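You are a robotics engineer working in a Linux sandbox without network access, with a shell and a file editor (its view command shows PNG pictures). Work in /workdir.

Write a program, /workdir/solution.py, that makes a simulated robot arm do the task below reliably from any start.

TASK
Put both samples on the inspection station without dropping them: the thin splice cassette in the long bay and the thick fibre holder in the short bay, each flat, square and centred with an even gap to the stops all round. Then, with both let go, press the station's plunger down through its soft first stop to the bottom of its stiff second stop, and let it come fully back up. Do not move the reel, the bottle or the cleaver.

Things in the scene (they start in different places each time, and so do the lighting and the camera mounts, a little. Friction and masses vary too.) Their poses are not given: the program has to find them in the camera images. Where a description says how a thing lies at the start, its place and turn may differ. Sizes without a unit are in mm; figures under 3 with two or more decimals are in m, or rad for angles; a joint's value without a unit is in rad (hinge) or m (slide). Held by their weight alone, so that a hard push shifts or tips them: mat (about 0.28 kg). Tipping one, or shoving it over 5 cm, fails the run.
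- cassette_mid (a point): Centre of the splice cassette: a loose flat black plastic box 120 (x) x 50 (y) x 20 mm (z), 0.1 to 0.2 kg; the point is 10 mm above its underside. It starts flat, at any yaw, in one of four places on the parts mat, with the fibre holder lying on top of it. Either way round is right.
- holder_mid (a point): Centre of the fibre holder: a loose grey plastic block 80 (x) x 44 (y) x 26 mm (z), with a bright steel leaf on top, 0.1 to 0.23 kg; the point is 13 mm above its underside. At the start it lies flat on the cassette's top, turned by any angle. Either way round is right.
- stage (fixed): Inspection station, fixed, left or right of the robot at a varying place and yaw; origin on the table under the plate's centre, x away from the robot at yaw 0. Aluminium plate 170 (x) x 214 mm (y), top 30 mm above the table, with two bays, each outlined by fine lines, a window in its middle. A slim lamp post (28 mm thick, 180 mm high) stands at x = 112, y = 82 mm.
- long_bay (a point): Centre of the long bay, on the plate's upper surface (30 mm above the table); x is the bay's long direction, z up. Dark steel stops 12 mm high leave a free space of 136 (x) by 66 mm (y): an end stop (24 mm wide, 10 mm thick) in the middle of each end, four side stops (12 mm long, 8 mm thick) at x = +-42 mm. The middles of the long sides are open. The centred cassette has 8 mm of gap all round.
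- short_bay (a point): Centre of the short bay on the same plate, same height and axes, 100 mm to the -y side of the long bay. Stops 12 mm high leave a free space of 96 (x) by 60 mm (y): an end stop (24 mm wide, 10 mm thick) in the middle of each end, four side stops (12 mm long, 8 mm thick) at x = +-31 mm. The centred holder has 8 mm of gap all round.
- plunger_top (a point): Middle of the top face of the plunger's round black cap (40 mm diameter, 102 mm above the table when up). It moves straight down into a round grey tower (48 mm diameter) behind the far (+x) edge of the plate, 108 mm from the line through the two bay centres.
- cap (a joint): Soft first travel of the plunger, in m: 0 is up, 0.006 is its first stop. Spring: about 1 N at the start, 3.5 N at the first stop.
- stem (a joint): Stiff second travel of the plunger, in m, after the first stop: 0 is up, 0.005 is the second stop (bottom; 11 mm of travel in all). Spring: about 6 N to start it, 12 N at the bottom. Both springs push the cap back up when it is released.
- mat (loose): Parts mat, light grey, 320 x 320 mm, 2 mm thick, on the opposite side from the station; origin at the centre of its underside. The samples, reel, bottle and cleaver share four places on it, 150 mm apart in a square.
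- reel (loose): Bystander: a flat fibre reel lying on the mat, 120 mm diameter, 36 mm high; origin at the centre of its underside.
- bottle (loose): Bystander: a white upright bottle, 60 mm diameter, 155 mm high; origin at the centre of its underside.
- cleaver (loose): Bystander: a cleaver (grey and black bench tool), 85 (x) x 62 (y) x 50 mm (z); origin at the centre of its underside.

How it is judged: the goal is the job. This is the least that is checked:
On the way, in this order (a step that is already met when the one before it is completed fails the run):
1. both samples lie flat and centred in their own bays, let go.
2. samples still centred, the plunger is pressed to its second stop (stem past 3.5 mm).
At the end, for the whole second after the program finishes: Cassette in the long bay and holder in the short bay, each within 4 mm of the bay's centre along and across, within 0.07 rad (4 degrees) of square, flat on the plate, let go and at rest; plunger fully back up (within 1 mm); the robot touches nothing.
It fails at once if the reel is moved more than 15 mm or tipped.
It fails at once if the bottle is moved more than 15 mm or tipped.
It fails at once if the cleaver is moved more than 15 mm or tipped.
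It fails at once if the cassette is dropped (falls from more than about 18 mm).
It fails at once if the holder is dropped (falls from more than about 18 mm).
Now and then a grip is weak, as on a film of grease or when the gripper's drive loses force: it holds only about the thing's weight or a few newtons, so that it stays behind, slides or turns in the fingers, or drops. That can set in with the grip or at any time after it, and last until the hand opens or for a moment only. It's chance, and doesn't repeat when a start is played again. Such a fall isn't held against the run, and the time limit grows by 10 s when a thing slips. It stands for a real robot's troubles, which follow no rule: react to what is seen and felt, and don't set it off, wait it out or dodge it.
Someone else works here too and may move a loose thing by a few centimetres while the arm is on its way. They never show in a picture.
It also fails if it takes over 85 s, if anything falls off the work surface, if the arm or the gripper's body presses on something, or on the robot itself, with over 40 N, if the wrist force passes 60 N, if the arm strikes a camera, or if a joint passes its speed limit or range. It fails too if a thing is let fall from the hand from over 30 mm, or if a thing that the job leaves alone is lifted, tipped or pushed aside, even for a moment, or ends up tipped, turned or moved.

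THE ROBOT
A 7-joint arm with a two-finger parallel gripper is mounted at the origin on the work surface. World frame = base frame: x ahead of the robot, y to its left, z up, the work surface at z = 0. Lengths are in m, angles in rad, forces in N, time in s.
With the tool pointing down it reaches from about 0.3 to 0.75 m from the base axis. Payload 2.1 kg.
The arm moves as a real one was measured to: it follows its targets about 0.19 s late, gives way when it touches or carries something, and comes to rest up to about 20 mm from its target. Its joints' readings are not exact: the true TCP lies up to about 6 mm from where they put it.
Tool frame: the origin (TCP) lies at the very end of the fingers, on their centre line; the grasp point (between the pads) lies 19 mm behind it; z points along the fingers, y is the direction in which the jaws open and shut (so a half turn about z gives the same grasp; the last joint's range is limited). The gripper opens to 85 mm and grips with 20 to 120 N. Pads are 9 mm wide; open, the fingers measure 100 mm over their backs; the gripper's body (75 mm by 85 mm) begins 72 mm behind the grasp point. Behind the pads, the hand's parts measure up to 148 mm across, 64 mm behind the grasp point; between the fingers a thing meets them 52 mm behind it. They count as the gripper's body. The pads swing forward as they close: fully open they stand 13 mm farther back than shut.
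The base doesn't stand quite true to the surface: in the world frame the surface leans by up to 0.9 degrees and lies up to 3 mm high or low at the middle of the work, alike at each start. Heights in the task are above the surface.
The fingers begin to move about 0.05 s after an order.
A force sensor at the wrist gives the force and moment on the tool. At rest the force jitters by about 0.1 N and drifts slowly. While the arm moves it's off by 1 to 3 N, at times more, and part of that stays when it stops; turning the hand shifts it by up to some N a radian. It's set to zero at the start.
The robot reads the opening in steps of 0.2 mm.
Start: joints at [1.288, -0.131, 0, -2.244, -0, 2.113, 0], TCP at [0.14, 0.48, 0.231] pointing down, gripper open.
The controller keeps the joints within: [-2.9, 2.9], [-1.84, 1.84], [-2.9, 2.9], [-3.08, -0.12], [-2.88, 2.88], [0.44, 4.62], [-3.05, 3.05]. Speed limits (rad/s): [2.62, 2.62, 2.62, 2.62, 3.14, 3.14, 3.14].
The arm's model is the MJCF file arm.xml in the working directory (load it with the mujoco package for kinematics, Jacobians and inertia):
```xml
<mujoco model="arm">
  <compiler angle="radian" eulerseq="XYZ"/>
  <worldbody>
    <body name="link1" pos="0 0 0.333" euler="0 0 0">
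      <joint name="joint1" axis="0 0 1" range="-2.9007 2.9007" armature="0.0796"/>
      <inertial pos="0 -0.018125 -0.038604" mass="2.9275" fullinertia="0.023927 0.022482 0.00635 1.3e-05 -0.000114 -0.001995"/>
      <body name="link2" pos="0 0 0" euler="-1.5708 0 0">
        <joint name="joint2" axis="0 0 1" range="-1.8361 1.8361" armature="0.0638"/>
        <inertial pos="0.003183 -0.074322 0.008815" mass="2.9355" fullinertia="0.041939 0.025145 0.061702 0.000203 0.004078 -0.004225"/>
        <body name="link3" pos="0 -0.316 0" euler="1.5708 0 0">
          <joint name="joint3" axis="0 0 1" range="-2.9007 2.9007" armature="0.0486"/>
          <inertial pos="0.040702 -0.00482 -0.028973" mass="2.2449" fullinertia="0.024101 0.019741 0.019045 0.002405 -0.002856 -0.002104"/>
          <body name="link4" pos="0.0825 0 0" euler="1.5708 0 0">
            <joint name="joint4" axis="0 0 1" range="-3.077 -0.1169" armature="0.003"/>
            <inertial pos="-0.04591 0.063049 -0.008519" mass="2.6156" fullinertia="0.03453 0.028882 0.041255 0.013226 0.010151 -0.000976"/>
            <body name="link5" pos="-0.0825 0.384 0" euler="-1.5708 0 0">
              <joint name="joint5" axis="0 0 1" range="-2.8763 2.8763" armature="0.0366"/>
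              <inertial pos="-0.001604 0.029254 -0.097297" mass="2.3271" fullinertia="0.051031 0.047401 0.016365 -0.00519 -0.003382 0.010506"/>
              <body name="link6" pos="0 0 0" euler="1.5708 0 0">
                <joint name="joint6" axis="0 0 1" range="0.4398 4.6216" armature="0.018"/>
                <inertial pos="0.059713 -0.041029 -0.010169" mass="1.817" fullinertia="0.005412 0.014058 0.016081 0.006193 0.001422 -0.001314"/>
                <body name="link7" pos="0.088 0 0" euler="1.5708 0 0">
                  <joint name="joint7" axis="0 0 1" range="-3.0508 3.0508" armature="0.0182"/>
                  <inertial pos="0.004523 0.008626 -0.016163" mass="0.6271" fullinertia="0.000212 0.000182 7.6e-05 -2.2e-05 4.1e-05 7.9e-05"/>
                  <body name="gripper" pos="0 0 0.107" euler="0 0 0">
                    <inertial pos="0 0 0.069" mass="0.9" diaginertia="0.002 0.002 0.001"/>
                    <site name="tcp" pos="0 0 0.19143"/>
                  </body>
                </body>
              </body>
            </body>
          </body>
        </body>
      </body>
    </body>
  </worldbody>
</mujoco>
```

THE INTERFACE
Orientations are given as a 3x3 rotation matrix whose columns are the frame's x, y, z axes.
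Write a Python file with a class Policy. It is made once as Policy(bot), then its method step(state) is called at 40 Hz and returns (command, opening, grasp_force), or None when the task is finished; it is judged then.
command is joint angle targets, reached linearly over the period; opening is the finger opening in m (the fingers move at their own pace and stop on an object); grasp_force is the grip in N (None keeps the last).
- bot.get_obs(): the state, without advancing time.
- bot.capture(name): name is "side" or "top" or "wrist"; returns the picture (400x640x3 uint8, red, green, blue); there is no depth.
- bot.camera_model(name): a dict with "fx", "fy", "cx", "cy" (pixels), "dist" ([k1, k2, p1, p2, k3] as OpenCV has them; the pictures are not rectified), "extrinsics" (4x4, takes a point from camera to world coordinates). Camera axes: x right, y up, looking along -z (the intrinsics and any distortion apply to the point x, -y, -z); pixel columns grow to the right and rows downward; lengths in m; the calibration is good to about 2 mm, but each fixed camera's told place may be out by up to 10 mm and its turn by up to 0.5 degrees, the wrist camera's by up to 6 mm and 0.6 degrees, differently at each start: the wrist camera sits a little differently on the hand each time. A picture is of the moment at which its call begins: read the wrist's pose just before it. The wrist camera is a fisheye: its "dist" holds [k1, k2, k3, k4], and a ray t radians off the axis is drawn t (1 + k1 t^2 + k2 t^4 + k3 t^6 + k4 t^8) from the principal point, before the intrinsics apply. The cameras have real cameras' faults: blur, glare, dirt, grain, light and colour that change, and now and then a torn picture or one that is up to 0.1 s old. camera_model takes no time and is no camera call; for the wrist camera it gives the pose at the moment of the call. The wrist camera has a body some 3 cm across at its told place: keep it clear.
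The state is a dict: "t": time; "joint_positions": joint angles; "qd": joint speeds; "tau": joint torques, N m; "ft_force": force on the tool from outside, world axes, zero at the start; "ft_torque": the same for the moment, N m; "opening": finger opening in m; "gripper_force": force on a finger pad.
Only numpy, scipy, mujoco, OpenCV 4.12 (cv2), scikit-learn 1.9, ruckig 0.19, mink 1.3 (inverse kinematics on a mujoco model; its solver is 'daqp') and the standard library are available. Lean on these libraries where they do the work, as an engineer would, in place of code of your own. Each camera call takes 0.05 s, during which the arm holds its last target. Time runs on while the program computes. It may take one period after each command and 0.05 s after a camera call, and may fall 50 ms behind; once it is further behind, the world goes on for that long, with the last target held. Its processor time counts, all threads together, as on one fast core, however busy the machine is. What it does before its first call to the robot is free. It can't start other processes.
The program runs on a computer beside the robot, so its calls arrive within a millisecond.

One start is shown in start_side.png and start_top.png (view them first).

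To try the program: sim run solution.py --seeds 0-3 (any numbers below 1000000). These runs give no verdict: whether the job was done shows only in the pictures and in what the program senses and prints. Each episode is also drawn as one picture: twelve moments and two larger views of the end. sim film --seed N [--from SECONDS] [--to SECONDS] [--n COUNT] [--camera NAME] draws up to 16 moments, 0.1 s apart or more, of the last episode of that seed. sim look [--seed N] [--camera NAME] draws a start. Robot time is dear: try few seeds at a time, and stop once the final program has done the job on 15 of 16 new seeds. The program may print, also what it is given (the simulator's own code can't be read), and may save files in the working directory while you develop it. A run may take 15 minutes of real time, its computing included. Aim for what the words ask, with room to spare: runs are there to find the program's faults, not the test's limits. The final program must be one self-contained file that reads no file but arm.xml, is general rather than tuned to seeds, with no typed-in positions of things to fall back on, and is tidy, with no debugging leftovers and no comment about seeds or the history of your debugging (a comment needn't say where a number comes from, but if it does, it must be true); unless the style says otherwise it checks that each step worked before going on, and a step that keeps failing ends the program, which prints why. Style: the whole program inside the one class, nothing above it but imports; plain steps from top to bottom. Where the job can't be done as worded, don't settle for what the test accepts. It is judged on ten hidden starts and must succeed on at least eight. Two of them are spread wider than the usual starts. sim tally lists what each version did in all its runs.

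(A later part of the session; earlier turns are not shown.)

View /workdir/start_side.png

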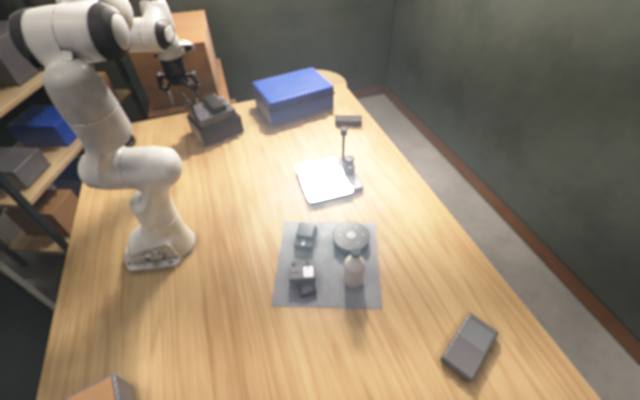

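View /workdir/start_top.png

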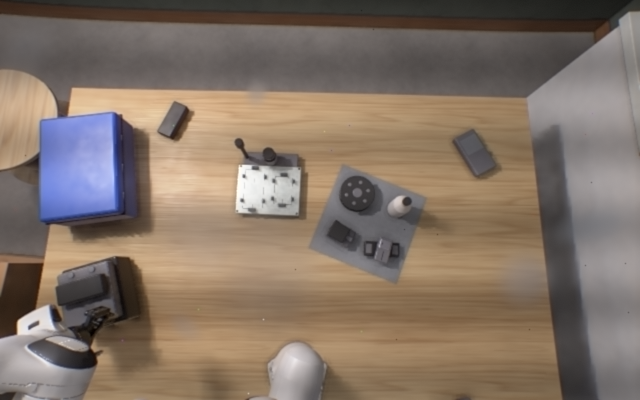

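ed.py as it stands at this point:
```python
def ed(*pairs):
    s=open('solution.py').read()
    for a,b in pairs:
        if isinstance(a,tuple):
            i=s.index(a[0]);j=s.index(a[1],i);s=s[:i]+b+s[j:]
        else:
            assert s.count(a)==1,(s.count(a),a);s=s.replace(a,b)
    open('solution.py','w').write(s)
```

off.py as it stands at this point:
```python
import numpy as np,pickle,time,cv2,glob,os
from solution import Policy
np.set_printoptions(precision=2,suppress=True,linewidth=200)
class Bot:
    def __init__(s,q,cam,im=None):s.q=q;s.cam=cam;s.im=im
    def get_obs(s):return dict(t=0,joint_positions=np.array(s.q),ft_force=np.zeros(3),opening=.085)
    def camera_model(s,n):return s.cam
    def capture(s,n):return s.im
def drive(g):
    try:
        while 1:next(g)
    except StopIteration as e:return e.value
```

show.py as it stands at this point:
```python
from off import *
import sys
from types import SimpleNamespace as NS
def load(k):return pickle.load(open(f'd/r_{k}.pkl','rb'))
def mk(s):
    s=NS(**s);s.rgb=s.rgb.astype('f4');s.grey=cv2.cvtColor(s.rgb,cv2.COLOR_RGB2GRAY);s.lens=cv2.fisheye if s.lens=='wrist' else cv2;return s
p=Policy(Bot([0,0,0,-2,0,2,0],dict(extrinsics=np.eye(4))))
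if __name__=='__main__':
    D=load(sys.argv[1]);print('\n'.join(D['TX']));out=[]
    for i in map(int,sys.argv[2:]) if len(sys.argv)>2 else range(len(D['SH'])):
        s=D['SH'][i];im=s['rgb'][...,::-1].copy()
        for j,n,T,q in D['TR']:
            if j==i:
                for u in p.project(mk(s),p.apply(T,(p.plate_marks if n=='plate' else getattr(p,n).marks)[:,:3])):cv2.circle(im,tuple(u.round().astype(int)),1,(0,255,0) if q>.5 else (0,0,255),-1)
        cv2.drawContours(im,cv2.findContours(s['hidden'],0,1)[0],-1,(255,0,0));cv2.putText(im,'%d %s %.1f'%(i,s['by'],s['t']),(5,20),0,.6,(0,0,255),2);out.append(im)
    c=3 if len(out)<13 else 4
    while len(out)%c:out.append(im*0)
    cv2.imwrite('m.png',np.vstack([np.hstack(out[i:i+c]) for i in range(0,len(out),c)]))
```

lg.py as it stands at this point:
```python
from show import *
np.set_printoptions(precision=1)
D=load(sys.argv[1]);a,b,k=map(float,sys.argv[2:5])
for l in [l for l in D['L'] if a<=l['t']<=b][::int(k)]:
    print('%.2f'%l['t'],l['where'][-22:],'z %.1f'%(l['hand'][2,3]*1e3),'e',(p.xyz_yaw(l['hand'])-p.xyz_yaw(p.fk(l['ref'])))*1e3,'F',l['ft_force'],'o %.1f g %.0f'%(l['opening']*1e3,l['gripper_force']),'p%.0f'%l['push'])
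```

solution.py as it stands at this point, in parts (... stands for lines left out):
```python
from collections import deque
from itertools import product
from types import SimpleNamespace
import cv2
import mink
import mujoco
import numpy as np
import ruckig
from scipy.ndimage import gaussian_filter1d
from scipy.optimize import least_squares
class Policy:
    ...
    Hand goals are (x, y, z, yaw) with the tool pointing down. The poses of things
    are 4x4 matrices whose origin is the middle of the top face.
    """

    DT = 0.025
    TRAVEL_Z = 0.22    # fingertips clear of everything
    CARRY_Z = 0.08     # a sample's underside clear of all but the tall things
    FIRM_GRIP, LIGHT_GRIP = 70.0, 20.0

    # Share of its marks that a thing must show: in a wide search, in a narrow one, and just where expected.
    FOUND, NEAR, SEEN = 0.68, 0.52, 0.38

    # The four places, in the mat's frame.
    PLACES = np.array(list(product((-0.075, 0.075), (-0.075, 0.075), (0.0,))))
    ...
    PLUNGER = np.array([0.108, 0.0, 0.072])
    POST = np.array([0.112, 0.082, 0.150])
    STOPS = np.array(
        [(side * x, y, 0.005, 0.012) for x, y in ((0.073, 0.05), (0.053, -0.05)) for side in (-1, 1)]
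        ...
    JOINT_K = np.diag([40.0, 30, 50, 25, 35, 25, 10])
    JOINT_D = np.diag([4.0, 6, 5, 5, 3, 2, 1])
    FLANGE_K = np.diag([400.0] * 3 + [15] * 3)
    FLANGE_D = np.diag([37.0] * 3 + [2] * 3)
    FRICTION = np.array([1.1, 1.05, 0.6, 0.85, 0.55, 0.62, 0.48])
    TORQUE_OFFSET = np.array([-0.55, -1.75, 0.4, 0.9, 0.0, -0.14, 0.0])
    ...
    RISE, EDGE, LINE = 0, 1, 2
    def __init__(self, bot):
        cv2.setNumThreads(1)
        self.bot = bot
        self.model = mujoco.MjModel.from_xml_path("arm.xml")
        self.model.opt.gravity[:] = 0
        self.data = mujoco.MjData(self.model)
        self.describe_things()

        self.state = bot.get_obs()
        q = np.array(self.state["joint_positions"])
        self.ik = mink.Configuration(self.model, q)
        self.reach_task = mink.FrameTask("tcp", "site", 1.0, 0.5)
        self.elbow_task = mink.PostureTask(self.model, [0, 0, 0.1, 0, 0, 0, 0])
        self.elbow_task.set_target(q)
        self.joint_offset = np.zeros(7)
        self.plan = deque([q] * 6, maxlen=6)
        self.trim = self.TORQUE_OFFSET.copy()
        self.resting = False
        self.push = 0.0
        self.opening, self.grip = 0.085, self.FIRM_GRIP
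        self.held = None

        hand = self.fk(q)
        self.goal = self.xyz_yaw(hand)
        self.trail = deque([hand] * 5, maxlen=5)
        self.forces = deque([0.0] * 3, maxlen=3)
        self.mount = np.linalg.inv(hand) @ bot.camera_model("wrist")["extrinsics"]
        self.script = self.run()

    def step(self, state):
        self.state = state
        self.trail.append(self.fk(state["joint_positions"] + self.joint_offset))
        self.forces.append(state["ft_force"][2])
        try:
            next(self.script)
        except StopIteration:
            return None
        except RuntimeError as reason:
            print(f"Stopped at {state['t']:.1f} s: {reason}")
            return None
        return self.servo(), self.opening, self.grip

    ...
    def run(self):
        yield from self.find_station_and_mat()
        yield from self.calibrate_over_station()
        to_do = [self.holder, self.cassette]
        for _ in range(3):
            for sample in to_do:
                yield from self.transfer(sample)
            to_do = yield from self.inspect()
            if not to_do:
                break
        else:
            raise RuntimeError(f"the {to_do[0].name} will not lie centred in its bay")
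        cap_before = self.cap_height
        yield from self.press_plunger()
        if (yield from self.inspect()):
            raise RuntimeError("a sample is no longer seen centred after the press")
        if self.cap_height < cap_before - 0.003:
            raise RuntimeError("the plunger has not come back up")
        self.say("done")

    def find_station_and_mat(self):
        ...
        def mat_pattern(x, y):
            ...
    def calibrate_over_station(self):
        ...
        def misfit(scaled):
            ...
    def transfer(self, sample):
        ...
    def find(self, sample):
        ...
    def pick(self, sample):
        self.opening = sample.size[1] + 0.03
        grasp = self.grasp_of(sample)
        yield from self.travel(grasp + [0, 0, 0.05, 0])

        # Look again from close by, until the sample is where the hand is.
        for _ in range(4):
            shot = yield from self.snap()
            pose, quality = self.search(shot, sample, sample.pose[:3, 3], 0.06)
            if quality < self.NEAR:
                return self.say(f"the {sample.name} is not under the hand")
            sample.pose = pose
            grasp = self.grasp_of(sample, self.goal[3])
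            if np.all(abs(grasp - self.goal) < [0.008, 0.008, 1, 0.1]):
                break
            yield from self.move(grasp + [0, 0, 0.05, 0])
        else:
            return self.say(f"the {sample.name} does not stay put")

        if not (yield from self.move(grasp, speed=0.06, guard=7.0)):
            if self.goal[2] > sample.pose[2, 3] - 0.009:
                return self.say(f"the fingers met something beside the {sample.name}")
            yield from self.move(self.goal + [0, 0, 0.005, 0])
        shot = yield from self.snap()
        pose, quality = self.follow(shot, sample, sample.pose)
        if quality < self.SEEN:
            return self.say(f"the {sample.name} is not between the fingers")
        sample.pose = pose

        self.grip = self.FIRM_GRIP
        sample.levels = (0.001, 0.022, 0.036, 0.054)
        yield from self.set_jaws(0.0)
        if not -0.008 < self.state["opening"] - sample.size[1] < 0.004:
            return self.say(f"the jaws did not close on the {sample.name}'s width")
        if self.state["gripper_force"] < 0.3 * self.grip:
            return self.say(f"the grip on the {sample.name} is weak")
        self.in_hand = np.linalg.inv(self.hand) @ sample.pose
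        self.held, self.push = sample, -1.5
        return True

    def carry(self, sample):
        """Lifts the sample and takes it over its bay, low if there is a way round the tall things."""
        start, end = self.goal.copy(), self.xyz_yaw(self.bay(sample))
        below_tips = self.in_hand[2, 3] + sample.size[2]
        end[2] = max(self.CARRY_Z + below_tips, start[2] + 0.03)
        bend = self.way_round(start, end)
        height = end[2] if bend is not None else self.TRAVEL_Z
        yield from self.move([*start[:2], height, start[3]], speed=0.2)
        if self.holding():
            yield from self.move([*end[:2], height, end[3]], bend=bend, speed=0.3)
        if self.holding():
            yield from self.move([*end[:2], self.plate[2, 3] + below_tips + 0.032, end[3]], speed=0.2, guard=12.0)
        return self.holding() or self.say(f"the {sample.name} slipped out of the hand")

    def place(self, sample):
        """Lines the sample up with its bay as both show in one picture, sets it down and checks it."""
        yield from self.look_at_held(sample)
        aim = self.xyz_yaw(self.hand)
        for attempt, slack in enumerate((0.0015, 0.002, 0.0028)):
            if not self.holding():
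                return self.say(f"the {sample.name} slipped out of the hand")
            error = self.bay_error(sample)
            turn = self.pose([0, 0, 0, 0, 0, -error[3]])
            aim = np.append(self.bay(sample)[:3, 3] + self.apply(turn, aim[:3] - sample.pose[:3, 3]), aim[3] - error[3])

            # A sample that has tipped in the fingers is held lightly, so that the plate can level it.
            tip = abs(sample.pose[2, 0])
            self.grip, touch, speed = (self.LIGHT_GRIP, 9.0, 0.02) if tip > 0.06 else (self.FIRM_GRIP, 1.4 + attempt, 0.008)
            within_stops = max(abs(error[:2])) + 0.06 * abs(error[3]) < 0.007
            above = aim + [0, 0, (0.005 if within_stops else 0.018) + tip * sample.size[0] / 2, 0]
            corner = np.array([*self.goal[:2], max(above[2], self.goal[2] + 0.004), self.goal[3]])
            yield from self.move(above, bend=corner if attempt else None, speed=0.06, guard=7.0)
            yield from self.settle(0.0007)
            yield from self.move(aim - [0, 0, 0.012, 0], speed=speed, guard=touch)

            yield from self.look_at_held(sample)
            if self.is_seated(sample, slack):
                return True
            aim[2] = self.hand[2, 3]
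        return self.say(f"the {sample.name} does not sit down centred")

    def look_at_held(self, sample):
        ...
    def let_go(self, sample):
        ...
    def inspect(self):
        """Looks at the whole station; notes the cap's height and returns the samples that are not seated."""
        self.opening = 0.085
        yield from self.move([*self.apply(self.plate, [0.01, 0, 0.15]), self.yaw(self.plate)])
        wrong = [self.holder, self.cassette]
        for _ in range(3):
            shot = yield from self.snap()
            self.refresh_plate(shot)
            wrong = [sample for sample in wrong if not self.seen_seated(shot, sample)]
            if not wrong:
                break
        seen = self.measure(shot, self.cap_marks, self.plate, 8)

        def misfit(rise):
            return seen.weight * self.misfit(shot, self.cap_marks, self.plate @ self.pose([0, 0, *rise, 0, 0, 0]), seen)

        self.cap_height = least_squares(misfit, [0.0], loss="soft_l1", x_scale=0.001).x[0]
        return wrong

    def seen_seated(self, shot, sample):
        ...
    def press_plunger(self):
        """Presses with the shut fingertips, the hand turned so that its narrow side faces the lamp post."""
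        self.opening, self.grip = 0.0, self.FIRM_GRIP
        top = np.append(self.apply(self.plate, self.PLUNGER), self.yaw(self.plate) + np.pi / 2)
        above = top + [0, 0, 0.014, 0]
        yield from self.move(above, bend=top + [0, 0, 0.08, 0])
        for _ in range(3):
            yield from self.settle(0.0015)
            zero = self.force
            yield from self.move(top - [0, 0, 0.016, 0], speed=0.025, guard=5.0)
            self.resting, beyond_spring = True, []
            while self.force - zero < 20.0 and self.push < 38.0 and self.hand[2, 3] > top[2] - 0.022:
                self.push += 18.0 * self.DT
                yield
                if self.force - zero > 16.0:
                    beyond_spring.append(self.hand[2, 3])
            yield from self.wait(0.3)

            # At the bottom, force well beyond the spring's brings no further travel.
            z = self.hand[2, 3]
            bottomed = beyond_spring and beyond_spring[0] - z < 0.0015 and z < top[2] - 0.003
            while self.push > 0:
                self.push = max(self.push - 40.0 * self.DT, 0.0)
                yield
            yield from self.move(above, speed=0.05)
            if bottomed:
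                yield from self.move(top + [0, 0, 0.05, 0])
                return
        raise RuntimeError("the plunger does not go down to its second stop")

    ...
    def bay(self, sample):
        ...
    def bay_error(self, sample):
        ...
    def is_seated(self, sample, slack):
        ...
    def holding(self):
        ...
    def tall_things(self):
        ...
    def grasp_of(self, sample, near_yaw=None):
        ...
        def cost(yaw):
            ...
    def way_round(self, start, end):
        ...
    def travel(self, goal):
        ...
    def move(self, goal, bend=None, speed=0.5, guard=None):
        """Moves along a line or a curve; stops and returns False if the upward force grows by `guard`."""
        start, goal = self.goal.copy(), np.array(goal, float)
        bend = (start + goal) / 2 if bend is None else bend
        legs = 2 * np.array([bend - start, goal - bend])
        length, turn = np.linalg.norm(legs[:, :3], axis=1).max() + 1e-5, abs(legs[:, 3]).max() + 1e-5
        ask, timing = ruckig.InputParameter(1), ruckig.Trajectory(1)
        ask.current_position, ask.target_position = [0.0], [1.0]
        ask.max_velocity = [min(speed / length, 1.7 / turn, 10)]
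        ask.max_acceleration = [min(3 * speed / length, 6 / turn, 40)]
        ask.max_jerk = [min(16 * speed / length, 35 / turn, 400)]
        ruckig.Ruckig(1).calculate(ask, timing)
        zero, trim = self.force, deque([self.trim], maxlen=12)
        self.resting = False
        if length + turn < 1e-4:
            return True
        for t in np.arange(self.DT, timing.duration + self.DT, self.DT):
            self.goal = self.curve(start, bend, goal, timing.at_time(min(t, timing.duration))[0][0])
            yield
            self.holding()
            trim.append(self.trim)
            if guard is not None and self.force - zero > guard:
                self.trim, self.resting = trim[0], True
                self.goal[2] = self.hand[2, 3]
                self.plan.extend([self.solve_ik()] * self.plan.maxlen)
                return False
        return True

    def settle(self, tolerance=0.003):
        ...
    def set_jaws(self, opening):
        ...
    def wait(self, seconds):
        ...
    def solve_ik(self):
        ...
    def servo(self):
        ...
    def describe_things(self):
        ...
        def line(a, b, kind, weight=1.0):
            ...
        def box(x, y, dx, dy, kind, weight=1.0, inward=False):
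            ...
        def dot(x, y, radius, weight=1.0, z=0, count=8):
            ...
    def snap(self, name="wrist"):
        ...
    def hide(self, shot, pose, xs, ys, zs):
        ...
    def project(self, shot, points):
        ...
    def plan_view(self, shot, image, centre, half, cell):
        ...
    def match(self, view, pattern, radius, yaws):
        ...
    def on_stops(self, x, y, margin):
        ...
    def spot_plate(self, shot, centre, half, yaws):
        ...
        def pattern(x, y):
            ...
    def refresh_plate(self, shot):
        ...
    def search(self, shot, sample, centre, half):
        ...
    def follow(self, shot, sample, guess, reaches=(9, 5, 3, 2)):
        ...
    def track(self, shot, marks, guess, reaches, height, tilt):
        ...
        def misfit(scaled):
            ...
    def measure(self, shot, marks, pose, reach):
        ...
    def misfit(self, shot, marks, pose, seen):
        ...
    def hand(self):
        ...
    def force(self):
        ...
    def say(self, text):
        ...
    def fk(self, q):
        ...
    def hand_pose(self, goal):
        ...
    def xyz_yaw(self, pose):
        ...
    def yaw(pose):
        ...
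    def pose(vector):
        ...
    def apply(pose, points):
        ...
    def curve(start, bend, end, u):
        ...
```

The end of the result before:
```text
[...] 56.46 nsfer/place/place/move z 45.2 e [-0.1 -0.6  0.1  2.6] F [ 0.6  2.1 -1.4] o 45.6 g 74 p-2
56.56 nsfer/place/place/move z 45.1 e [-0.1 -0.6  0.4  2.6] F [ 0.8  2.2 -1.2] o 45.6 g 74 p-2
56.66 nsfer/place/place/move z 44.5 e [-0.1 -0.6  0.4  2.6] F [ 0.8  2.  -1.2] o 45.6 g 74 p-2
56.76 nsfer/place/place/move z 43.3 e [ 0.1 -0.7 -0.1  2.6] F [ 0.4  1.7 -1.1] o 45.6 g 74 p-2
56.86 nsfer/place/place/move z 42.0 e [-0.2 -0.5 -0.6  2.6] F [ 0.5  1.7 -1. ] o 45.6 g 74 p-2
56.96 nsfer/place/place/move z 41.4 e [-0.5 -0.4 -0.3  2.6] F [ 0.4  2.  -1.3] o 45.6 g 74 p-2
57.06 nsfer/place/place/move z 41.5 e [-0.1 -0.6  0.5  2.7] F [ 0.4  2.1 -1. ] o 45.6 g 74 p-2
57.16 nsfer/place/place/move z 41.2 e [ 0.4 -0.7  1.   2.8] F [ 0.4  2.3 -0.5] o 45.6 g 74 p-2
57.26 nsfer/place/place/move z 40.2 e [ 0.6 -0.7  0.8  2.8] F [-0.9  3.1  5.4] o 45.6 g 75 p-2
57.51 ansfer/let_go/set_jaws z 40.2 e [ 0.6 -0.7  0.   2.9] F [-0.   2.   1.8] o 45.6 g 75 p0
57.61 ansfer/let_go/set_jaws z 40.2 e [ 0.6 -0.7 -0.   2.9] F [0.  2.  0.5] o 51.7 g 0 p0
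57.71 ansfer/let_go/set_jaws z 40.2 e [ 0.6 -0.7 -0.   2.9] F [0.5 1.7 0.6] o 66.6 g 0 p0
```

```bash
cd /workdir; python - <<'E'
from ed import ed
ed(("FIRM_GRIP, LIGHT_GRIP = 70.0, 20.0","GRIP = 70.0"),
("self.opening, self.grip = 0.085, self.FIRM_GRIP","self.opening = 0.085"),
("self.opening, self.grip = 0.0, self.FIRM_GRIP","self.opening = 0.0"),
("        self.grip = self.FIRM_GRIP\n",""),
("self.grip, touch, speed = (self.LIGHT_GRIP, 9.0, 0.02) if tip > 0.06 else (self.FIRM_GRIP, 1.4 + attempt, 0.008)","touch, speed = (10.0, 0.02) if tip > 0.06 else (1.4 + attempt, 0.008)"),
("is held lightly, so that the plate can level it","is set down harder, so that the plate levels it"),
("self.opening, self.grip","self.opening, self.GRIP"),("0.3 * self.grip","0.3 * self.GRIP"),
("        self.holding()\n        fits","        if not self.holding():\n            return\n        fits"),
("            if self.is_seated(sample, slack):","            if self.holding() and self.is_seated(sample, slack):"),
("        top = np.append(self.apply(self.plate, self.PLUNGER), self.yaw(self.plate) + np.pi / 2)\n",
"        x, y, z = self.apply(self.plate, self.PLUNGER)\n        top = np.array([x, y, z, min(self.yaw(self.plate) + np.pi / 2, np.arctan2(y, x) + 2.75)])\n"),
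('''        ask, timing =''','''
        # The last joint also undoes the base's swing, and a stretched elbow has to turn fast.
        swing = np.arctan2(goal[1], goal[0]) - np.arctan2(start[1], start[0])
        turn = max(turn, abs(goal[3] - start[3] - swing))
        speed = min(speed, np.interp(max(np.hypot(*start[:2]), np.hypot(*goal[:2])), (0.62, 0.76), (0.5, 0.22)))
        ask, timing ='''),
('''        if (yield from self.inspect()):''','''        if self.state["t"] > 80:
            return self.say("pressed; no time is left for a last look")
        if (yield from self.inspect()):'''))
E
cat > t14.py <<'E'
from off import *
r=np.random.default_rng(0);b=Bot([1.288,-.131,0,-2.244,0,2.113,0],dict(extrinsics=np.eye(4)));p=Policy(b);Q=[b.q];E=0
for _ in range(120):
    a=r.uniform(-1,1);d=r.choice([.3,.76,r.uniform(.3,.76)])
    for _ in p.travel([d*np.cos(a),d*np.sin(a),r.choice([.01,.06,.22]),a+r.uniform(-2.7,2.7)]):Q.append(p.solve_ik());E=max(E,np.linalg.norm(p.fk(Q[-1])[:3,3]-p.goal[:3]))
Q=np.array(Q);print(abs(np.diff(Q,axis=0)).max(0)*40/[2.62,2.62,2.62,2.62,3.14,3.14,3.14],Q.min(0),Q.max(0),E)
E
python t14.py
run(){ cat solution.py devtail.py inj.py > dev$1.py; echo "MODE=$2" >> dev$1.py; sim run dev$1.py --seeds $1; }
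run 1 "dict(holder='drop')"; run 14 "dict(holder='end',cassette='end')"; python show.py 14 | grep -vE "plate"
```

```text
[0.7  0.61 0.   0.61 0.   0.6  0.62] [-0.99 -1.08 -0.   -3.04 -0.    1.74 -2.67] [ 1.29  0.95  0.   -0.97  0.    2.88  2.69] 1.6179640143620324e-06
seed 1: ran (33.46 s, 4.33 s of it while the program computed)
  peaks (forces smoothed over 0.04 s; joint_speed as a share of its limit): {'wrist_N': 6.83, 'joint_speed': 0.54}
  printed:
    18.5 s: the holder slipped out of the hand
    Stopped at 31.3 s: the holder is not to be seen lying face up
    log 13 err [array([121.2, 457.2,  48.9,   7.2]), array([233.1, 291.6, -24.6,   8.8])]
seed 1 drawn, picture: /workdir/pics/film_29_1.png
1 run
seed 14: ran (84.5 s, 1.38 s of it while the program computed)
  peaks (forces smoothed over 0.04 s; joint_speed as a share of its limit): {'wrist_N': 22.61, 'joint_speed': 0.56}
  printed:
    21.4 s: the holder slipped out of the hand
    56.9 s: the cassette slipped out of the hand
    DEV TIME STOP
    log 14 err [array([-1. ,  0.3, -0. ,  0.5]), array([-0. , -0.8, -0. , -0. ])]
seed 14 drawn, picture: /workdir/pics/film_30_14.png
1 run
8.9 #4 find search holder [576.1 240.1  49.8 110.3] tilt [ 0. -0.] q 0.91
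11.7 #5 pick search holder [575.7 239.1  49.7 110.6] tilt [0. 0.] q 0.83
13.4 #6 pick track holder [573.9 241.4  57.2 109.8] tilt [-0.  0.] q 0.73
13.4 #6 pick track holder [574.1 241.1  55.3 110.1] tilt [6.8 5.2] q 0.73
21.4 SAY the holder slipped out of the hand
24.9 #8 find search holder [ 468.5 -346.4   42.4 -155.9] tilt [-0.  0.] q 0.89
27.4 #9 pick search holder [ 464.9 -340.5   54.8 -159.6] tilt [5.8 3.6] q 0.88
29.0 #10 pick track holder [ 473.3 -335.6   39.9 -159.8] tilt [0.1 0. ] q 0.49
29.0 #10 pick track holder [ 461.3 -343.2   64.  -159.2] tilt [8.1 8. ] q 0.70
31.4 #11 look_at_held track holder [ 485.7 -334.5   65.3 -161.9] tilt [0.1 0. ] q 0.53
31.4 #11 look_at_held track holder [ 473.5 -341.4   89.1 -161.6] tilt [ 7.3 10.3] q 0.76
34.5 #12 look_at_held track holder [ 469.3 -346.1   77.  -164.8] tilt [-0.1 -0. ] q 0.53
34.5 #12 look_at_held track holder [ 479.  -341.    57.6 -161.2] tilt [5.5 8. ] q 0.29
34.5    seated holder False [-7.2 -3.3 21.3 -3. ]
36.7 #13 look_at_held track holder [ 477.4 -338.3   68.1 -160.7] tilt [-0. -0.] q 0.49
36.7 #13 look_at_held track holder [ 479.5 -337.1   62.1 -160.1] tilt [-8.2  7.2] q 0.60
36.7 #13 look_at_held track holder [ 481.9 -335.2   54.5 -159.3] tilt [0. 0.] q 0.84
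36.7 #13 look_at_held track holder [ 480.3 -336.2   57.7 -159.3] tilt [-0.6  5.1] q 0.79
36.7    seated holder False [ 8.2  3.2 -1.5  2.6]
42.1 #14 look_at_held track holder [ 475.1 -340.3   54.6 -161.4] tilt [-0.  0.] q 0.76
42.1 #14 look_at_held track holder [ 472.6 -341.7   58.5 -161.3] tilt [-3.2 11. ] q 0.70
42.1    seated holder True [ 0.1  0.3 -1.1  0.4]
46.1 #15 find search cassette [562.5 234.7  25.9  33.4] tilt [-0. -0.] q 0.97
48.0 #16 pick search cassette [562.  234.5  26.8  33.7] tilt [-0. -0.] q 0.67
49.7 #17 pick track cassette [561.7 234.3  27.1  33.6] tilt [-0. -0.] q 0.69
49.7 #17 pick track cassette [562.  234.7  25.8  33.5] tilt [ 0.4 -3. ] q 0.69
56.9 SAY the cassette slipped out of the hand
60.4 #19 find search cassette [ 433.  -247.    44.8   21.6] tilt [-0.  0.] q 0.90
62.7 #20 pick search cassette [ 429.8 -245.7   56.    20.7] tilt [5.4 1.2] q 0.87
64.3 #21 pick track cassette [ 432.3 -244.4   48.3   20.7] tilt [0. 0.] q 0.57
64.3 #21 pick track cassette [ 429.6 -245.9   56.6   20.7] tilt [5.7 1.8] q 0.83
66.8 #22 look_at_held track cassette [ 447.2 -244.1   73.7   18.2] tilt [0.1 0. ] q 0.57
66.8 #22 look_at_held track cassette [ 444.2 -245.6   82.1   18.1] tilt [5.6 1.3] q 0.85
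69.3 #23 look_at_held track cassette [ 446.6 -247.4   50.7   18.2] tilt [-0.  0.] q 0.79
69.3 #23 look_at_held track cassette [ 446.5 -247.4   50.8   18.2] tilt [-0.   0.2] q 0.79
69.3    seated cassette False [ 1.7 -2.5  0.7  0.1]
72.0 #24 look_at_held track cassette [ 442.3 -243.9   50.4   17.9] tilt [0.1 0. ] q 0.86
72.0 #24 look_at_held track cassette [ 441.7 -244.5   52.5   18.1] tilt [1.7 0.3] q 0.86
72.0    seated cassette False [-1.5  2.4  0.7 -0.3]
74.9 #25 look_at_held track cassette [ 445.6 -245.7   50.1   18.2] tilt [0.1 0. ] q 0.69
74.9 #25 look_at_held track cassette [ 444.7 -246.2   53.    18.3] tilt [2.4 0.2] q 0.82
74.9    seated cassette True [ 1.2 -0.5 -0.2  0. ]
77.2 #26 inspect track holder [ 474.1 -340.8   56.1 -161.4] tilt [-0.4 -0.2] q 0.86
77.2    seated holder True [-1.   0.3 -0.   0.5]
77.2 #26 inspect track cassette [ 444.3 -246.5   50.3   18.1] tilt [-0.4 -0.2] q 0.72
77.2    seated cassette True [-0.  -0.8 -0.  -0. ]
77.2 cap -0.6
```

```bash
cd /workdir; python show.py 14 6 10 11 12 13 14 >/dev/null; cp m.png m2.png; python show.py 13 7 8 9 | tail -22; python lg.py 14 31.4 42.2 6
```

View /workdir/m.png

View /workdir/m2.png

```text
12.4 #6 pick track holder [638.8 265.5  53.2  32.1] tilt [ 0.5 -0.1] q 0.82
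18.5 SAY the holder slipped out of the hand
22.5 #7 find search holder [ 609.3  288.2   28.3 -144.1] tilt [0. 0.] q 0.48
22.5 #7 find search holder [515.6 421.5  47.9 -98.6] tilt [-0. -0.] q 0.43
22.5 #7 find search holder [ 509.4  420.9   64.1 -108.2] tilt [-2.1 -5.1] q 0.54
22.5 #7 find search holder [ 504.7  409.8   82.  -108.6] tilt [-0. -0.] q 0.58
24.5 #8 find search holder [623.1  -1.   25.2 165.9] tilt [ 0. -0.] q 0.39
24.5 #8 find search holder [612.    2.6  48.8 167.3] tilt [ 0. -0.] q 0.36
24.5 #8 find search holder [558.7 -27.6  79.5  25.8] tilt [-0. -0.] q 0.49
24.5 #8 find search holder [553.8 -25.5  90.7  25.3] tilt [-0. -0.] q 0.50
26.5 #9 find search holder [ 674.9  241.5   28.5 -140.6] tilt [-0.  0.] q 0.13
26.5 #9 find search holder [ 647.6  234.5   48.9 -146.1] tilt [0. 0.] q 0.21
26.5 #9 find search holder [ 535.4  404.    62.9 -114.6] tilt [-0.  0.] q 0.39
26.5 #9 find search holder [ 530.   394.3   80.6 -117.7] tilt [-0.  0.] q 0.30
29.0 #10 find search holder [585.3 -33.9  24.5  29. ] tilt [0. 0.] q 0.49
29.0 #10 find search holder [568.1 -46.2  61.6  26.6] tilt [-0. -0.] q 0.55
29.0 #10 find search holder [564.5 -48.7  70.9  26.3] tilt [-0. -0.] q 0.54
29.0 #10 find search holder [560.9 -51.3  80.5  26.1] tilt [0. 0.] q 0.55
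31.3 #11 find search holder [648.4 191.7  27.8 137.4] tilt [-0.  0.] q 0.46
31.3 #11 find search holder [ 648.   210.4   49.7 -143.6] tilt [-0. -0.] q 0.55
31.3 #11 find search holder [ 639.1  208.4   62.5 -144.3] tilt [0. 0.] q 0.45
31.3 #11 find search holder [ 643.   196.1   80.6 -156.9] tilt [-0. -0.] q 0.22
31.43 nsfer/place/place/move z 60.4 e [0.5 0.7 0.7 1.9] F [-0.1  0.5 -2.5] o 41.2 g 72 p-2
31.57 nsfer/place/place/move z 60.4 e [0.5 0.6 0.7 1.9] F [-0.2  0.4 -2.1] o 41.2 g 72 p-2
31.73 nsfer/place/place/move z 58.6 e [0.5 0.5 0.1 1.8] F [-0.   0.8 -1.8] o 41.2 g 72 p-2
31.88 nsfer/place/place/move z 52.9 e [-0.   0.2 -0.8 -2.3] F [-0.7  0.8 -2.3] o 41.2 g 72 p-2
32.02 nsfer/place/place/move z 47.0 e [-0.9 -0.1 -0.  -1.5] F [-0.4  0.8 -2.8] o 41.2 g 72 p-2
32.17 nsfer/place/place/move z 42.5 e [-0.5 -0.9  0.9 -0.6] F [-0.3 -0.1 -2.1] o 41.2 g 72 p-2
32.33 fer/place/place/settle z 39.5 e [-0.7 -0.7 -0.1 -0.4] F [-0.2  0.8 -2.6] o 41.2 g 72 p-2
32.48 fer/place/place/settle z 38.9 e [-1.  -0.6 -0.6 -0.4] F [-0.5  0.7 -2.5] o 41.2 g 72 p-2
32.62 fer/place/place/settle z 38.9 e [-1.  -0.6 -0.6 -0.4] F [-0.4  0.6 -2.3] o 41.2 g 72 p-2
32.77 fer/place/place/settle z 38.9 e [-1.  -0.6 -0.6 -0.4] F [-0.4  0.6 -2.3] o 41.2 g 72 p-2
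32.92 fer/place/place/settle z 38.9 e [-0.9 -0.5 -0.6 -0.2] F [-0.2  0.6 -2.6] o 41.2 g 72 p-2
33.08 nsfer/place/place/move z 38.9 e [-0.8 -0.3 -0.6  0.2] F [-0.2  0.8 -2.7] o 41.2 g 72 p-2
33.23 nsfer/place/place/move z 38.9 e [-0.6 -0.1 -0.6  0.6] F [-0.2  0.7 -2.8] o 41.2 g 72 p-2
33.38 nsfer/place/place/move z 38.9 e [-0.6 -0.1 -0.1  0.6] F [-0.1  0.5 -2.6] o 41.2 g 72 p-2
33.52 nsfer/place/place/move z 38.2 e [-0.5 -0.2  0.8  0.6] F [-0.4  0.7 -2.3] o 41.2 g 72 p-2
33.67 nsfer/place/place/move z 35.6 e [ 0.  -0.5  0.9  0.7] F [-0.6  0.5 -1. ] o 41.2 g 71 p-2
33.83 nsfer/place/place/move z 34.3 e [-0.  -0.5  2.6  0.7] F [-0.8  0.7  0.9] o 41.0 g 71 p-2
33.98 nsfer/place/place/move z 34.2 e [ 0.2 -0.6  5.5  0.7] F [-1.7  1.3  3.8] o 41.0 g 71 p-2
34.12 nsfer/place/place/move z 34.1 e [ 0.6 -0.8  8.4  0.8] F [-2.2  1.6  6.3] o 41.0 g 72 p-2
34.27 _held/snap/snap/settle z 34.1 e [ 1.2 -1.3  0.1  0.8] F [-1.2  1.3  0.7] o 41.0 g 71 p-2
34.58 nsfer/place/place/move z 34.1 e [ 1.2 -1.3  0.1  0.8] F [-0.1  0.4 -0.7] o 41.0 g 71 p-2
34.73 nsfer/place/place/move z 34.2 e [ 1.2 -1.2  0.   0.9] F [-0.1 -0.1 -0.8] o 41.0 g 71 p-2
34.88 nsfer/place/place/move z 34.3 e [ 0.6 -0.2 -0.5  1.1] F [-0.4  0.5 -1.9] o 41.0 g 71 p-2
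35.02 nsfer/place/place/move z 34.5 e [ 1.2  1.7 -1.  -0.7] F [-0.6  1.2 -2.4] o 41.0 g 71 p-2
35.17 nsfer/place/place/move z 34.8 e [ 1.5  1.6  0.6 -5.1] F [-0.3  0.3 -2.2] o 41.0 g 71 p-2
35.33 nsfer/place/place/move z 34.3 e [ 0.4 -0.6  2.5 -6.2] F [-0.5  0.8 -0.9] o 41.0 g 71 p-2
35.48 fer/place/place/settle z 34.2 e [ 0.3 -1.1  3.3 -5.8] F [-0.5 -0.3  0.4] o 41.0 g 71 p-2
35.62 fer/place/place/settle z 34.2 e [ 0.4 -0.9  3.3 -5.5] F [-0.7  0.   0.4] o 41.0 g 71 p-2
35.77 fer/place/place/settle z 34.2 e [ 0.4 -0.9  3.3 -5.5] F [-0.8  0.   1. ] o 41.0 g 71 p-2
35.92 fer/place/place/settle z 34.2 e [ 0.4 -0.9  3.3 -5.5] F [-1.   0.1  1.5] o 41.0 g 71 p-2
36.08 fer/place/place/settle z 34.2 e [ 0.4 -0.9  3.2 -5.5] F [-1.3 -0.   1.9] o 41.0 g 71 p-2
36.23 nsfer/place/place/move z 34.2 e [ 0.4 -0.9  3.2 -5.5] F [-1.6  0.   2.5] o 41.0 g 71 p-2
36.38 nsfer/place/place/move z 34.1 e [ 0.4 -0.9  3.2 -5.2] F [-1.7  0.2  3.4] o 41.0 g 72 p-2
36.67 nsfer/place/place/move z 34.1 e [ 0.6 -0.9 -0.  -3.5] F [-2.3  0.5  5.2] o 41.0 g 72 p-2
36.88 nsfer/place/place/move z 34.2 e [ 0.7 -0.9  0.  -3.4] F [-1.3  0.1  2.1] o 41.0 g 71 p-2
37.02 nsfer/place/place/move z 34.3 e [ 0.7 -0.7 -1.1 -3.1] F [-0.   0.2 -1.5] o 41.0 g 71 p-2
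37.17 nsfer/place/place/move z 34.9 e [-0.4  0.6 -4.8 -1.5] F [-0.3 -0.1 -2.6] o 41.0 g 71 p-2
37.33 nsfer/place/place/move z 39.1 e [-0.2  1.6 -6.7  3.4] F [-0.3  0.4 -2.5] o 41.0 g 71 p-2
37.48 nsfer/place/place/move z 45.4 e [ 0.6  1.9 -5.1  7.3] F [-0.3  0.8 -1.7] o 41.0 g 71 p-2
37.62 nsfer/place/place/move z 49.6 e [ 0.1  1.4 -3.3  5. ] F [-0.7  0.3 -1.8] o 41.0 g 71 p-2
37.77 nsfer/place/place/move z 50.3 e [-1.   1.1 -3.3  2.9] F [-0.4  0.6 -2.3] o 41.0 g 71 p-2
37.92 fer/place/place/settle z 50.1 e [-1.3  1.2 -3.5  2.1] F [ 0.3  0.6 -2.1] o 41.0 g 71 p-2
38.08 fer/place/place/settle z 50.1 e [-1.3  1.2 -3.5  2.2] F [ 0.3  0.6 -2.4] o 41.0 g 71 p-2
38.23 fer/place/place/settle z 50.2 e [-1.2  1.1 -3.3  2.2] F [ 0.1  0.3 -2.4] o 41.0 g 71 p-2
38.38 fer/place/place/settle z 50.9 e [-0.9  1.  -2.7  2.2] F [-0.   0.5 -2.5] o 41.0 g 71 p-2
38.52 fer/place/place/settle z 51.7 e [-0.6  0.7 -1.9  2.2] F [ 0.1  0.7 -2. ] o 41.0 g 71 p-2
38.67 fer/place/place/settle z 52.2 e [-0.4  0.6 -1.4  2.2] F [-0.2  0.2 -1.9] o 41.0 g 71 p-2
38.83 nsfer/place/place/move z 52.3 e [-0.4  0.6 -1.3  2.2] F [ 0.   0.3 -2.2] o 41.0 g 71 p-2
38.98 nsfer/place/place/move z 52.3 e [-0.4  0.6 -1.2  2.2] F [-0.1  0.2 -2.3] o 41.0 g 71 p-2
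39.12 nsfer/place/place/move z 52.5 e [ 0.3  0.1 -0.4  2.2] F [ 0.   0.1 -2.5] o 41.0 g 71 p-2
39.27 nsfer/place/place/move z 52.6 e [ 0.6 -0.1  0.8  2.2] F [ 0.   0.5 -2.1] o 41.0 g 71 p-2
39.42 nsfer/place/place/move z 52.6 e [ 0.6 -0.1  1.9  2.2] F [-0.   0.5 -2.2] o 41.0 g 71 p-2
39.58 nsfer/place/place/move z 51.5 e [ 0.7 -0.2  2.1  2.2] F [ 0.1  0.4 -2.1] o 41.0 g 71 p-2
39.73 nsfer/place/place/move z 49.3 e [ 0.6 -0.1  1.1  2.2] F [ 0.3  0.1 -2.1] o 41.0 g 71 p-2
39.88 nsfer/place/place/move z 47.1 e [ 0.4 -0.   0.1  2.2] F [ 0.   0.4 -2.2] o 41.0 g 71 p-2
40.02 nsfer/place/place/move z 45.9 e [0.4 0.  0.1 2.2] F [-0.   0.7 -2.6] o 41.0 g 71 p-2
40.17 nsfer/place/place/move z 45.7 e [ 0.5 -0.1  1.   2.2] F [-0.4  0.5 -2.4] o 41.0 g 71 p-2
40.33 nsfer/place/place/move z 44.3 e [ 0.6 -0.2  0.8  2. ] F [-0.3  1.  -2.3] o 41.0 g 71 p-2
40.48 nsfer/place/place/move z 42.0 e [ 0.4 -0.2 -0.2  1.9] F [-0.5  0.6 -2.1] o 41.0 g 71 p-2
40.62 nsfer/place/place/move z 40.8 e [ 0.   0.  -0.2  1.9] F [ 0.   0.4 -2.3] o 41.0 g 71 p-2
40.77 nsfer/place/place/move z 40.6 e [ 0.1 -0.1  0.8  1.9] F [-0.1  0.2 -2.1] o 41.0 g 71 p-2
40.92 nsfer/place/place/move z 39.2 e [ 0.3 -0.2  0.5  1.8] F [ 0.1  0.5 -2.1] o 41.0 g 71 p-2
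41.08 nsfer/place/place/move z 36.9 e [ 0.  -0.1 -0.5  1.5] F [-0.3  0.9 -2.2] o 41.0 g 71 p-2
41.23 nsfer/place/place/move z 35.9 e [-0.3  0.2 -0.3  1.5] F [-0.   0.8 -2.5] o 41.0 g 71 p-2
41.38 nsfer/place/place/move z 36.0 e [ 0.3 -0.3  0.9  1.4] F [-0.1  0.6 -2.6] o 41.0 g 71 p-2
41.52 nsfer/place/place/move z 34.2 e [ 0.4 -0.3  0.4  1.2] F [-0.1  0.9 -2.2] o 41.0 g 71 p-2
41.67 nsfer/place/place/move z 34.1 e [ 0.4 -0.3  1.5  1.2] F [-0.3  0.9 -0.3] o 41.0 g 71 p-2
41.83 nsfer/place/place/move z 34.1 e [ 0.4 -0.3  2.6  1.1] F [-0.8  0.9  0.8] o 41.0 g 71 p-2
42.12 ansfer/let_go/set_jaws z 34.0 e [ 0.5 -0.4 -0.   1. ] F [-1.2  1.3  2.7] o 41.0 g 72 p0
```

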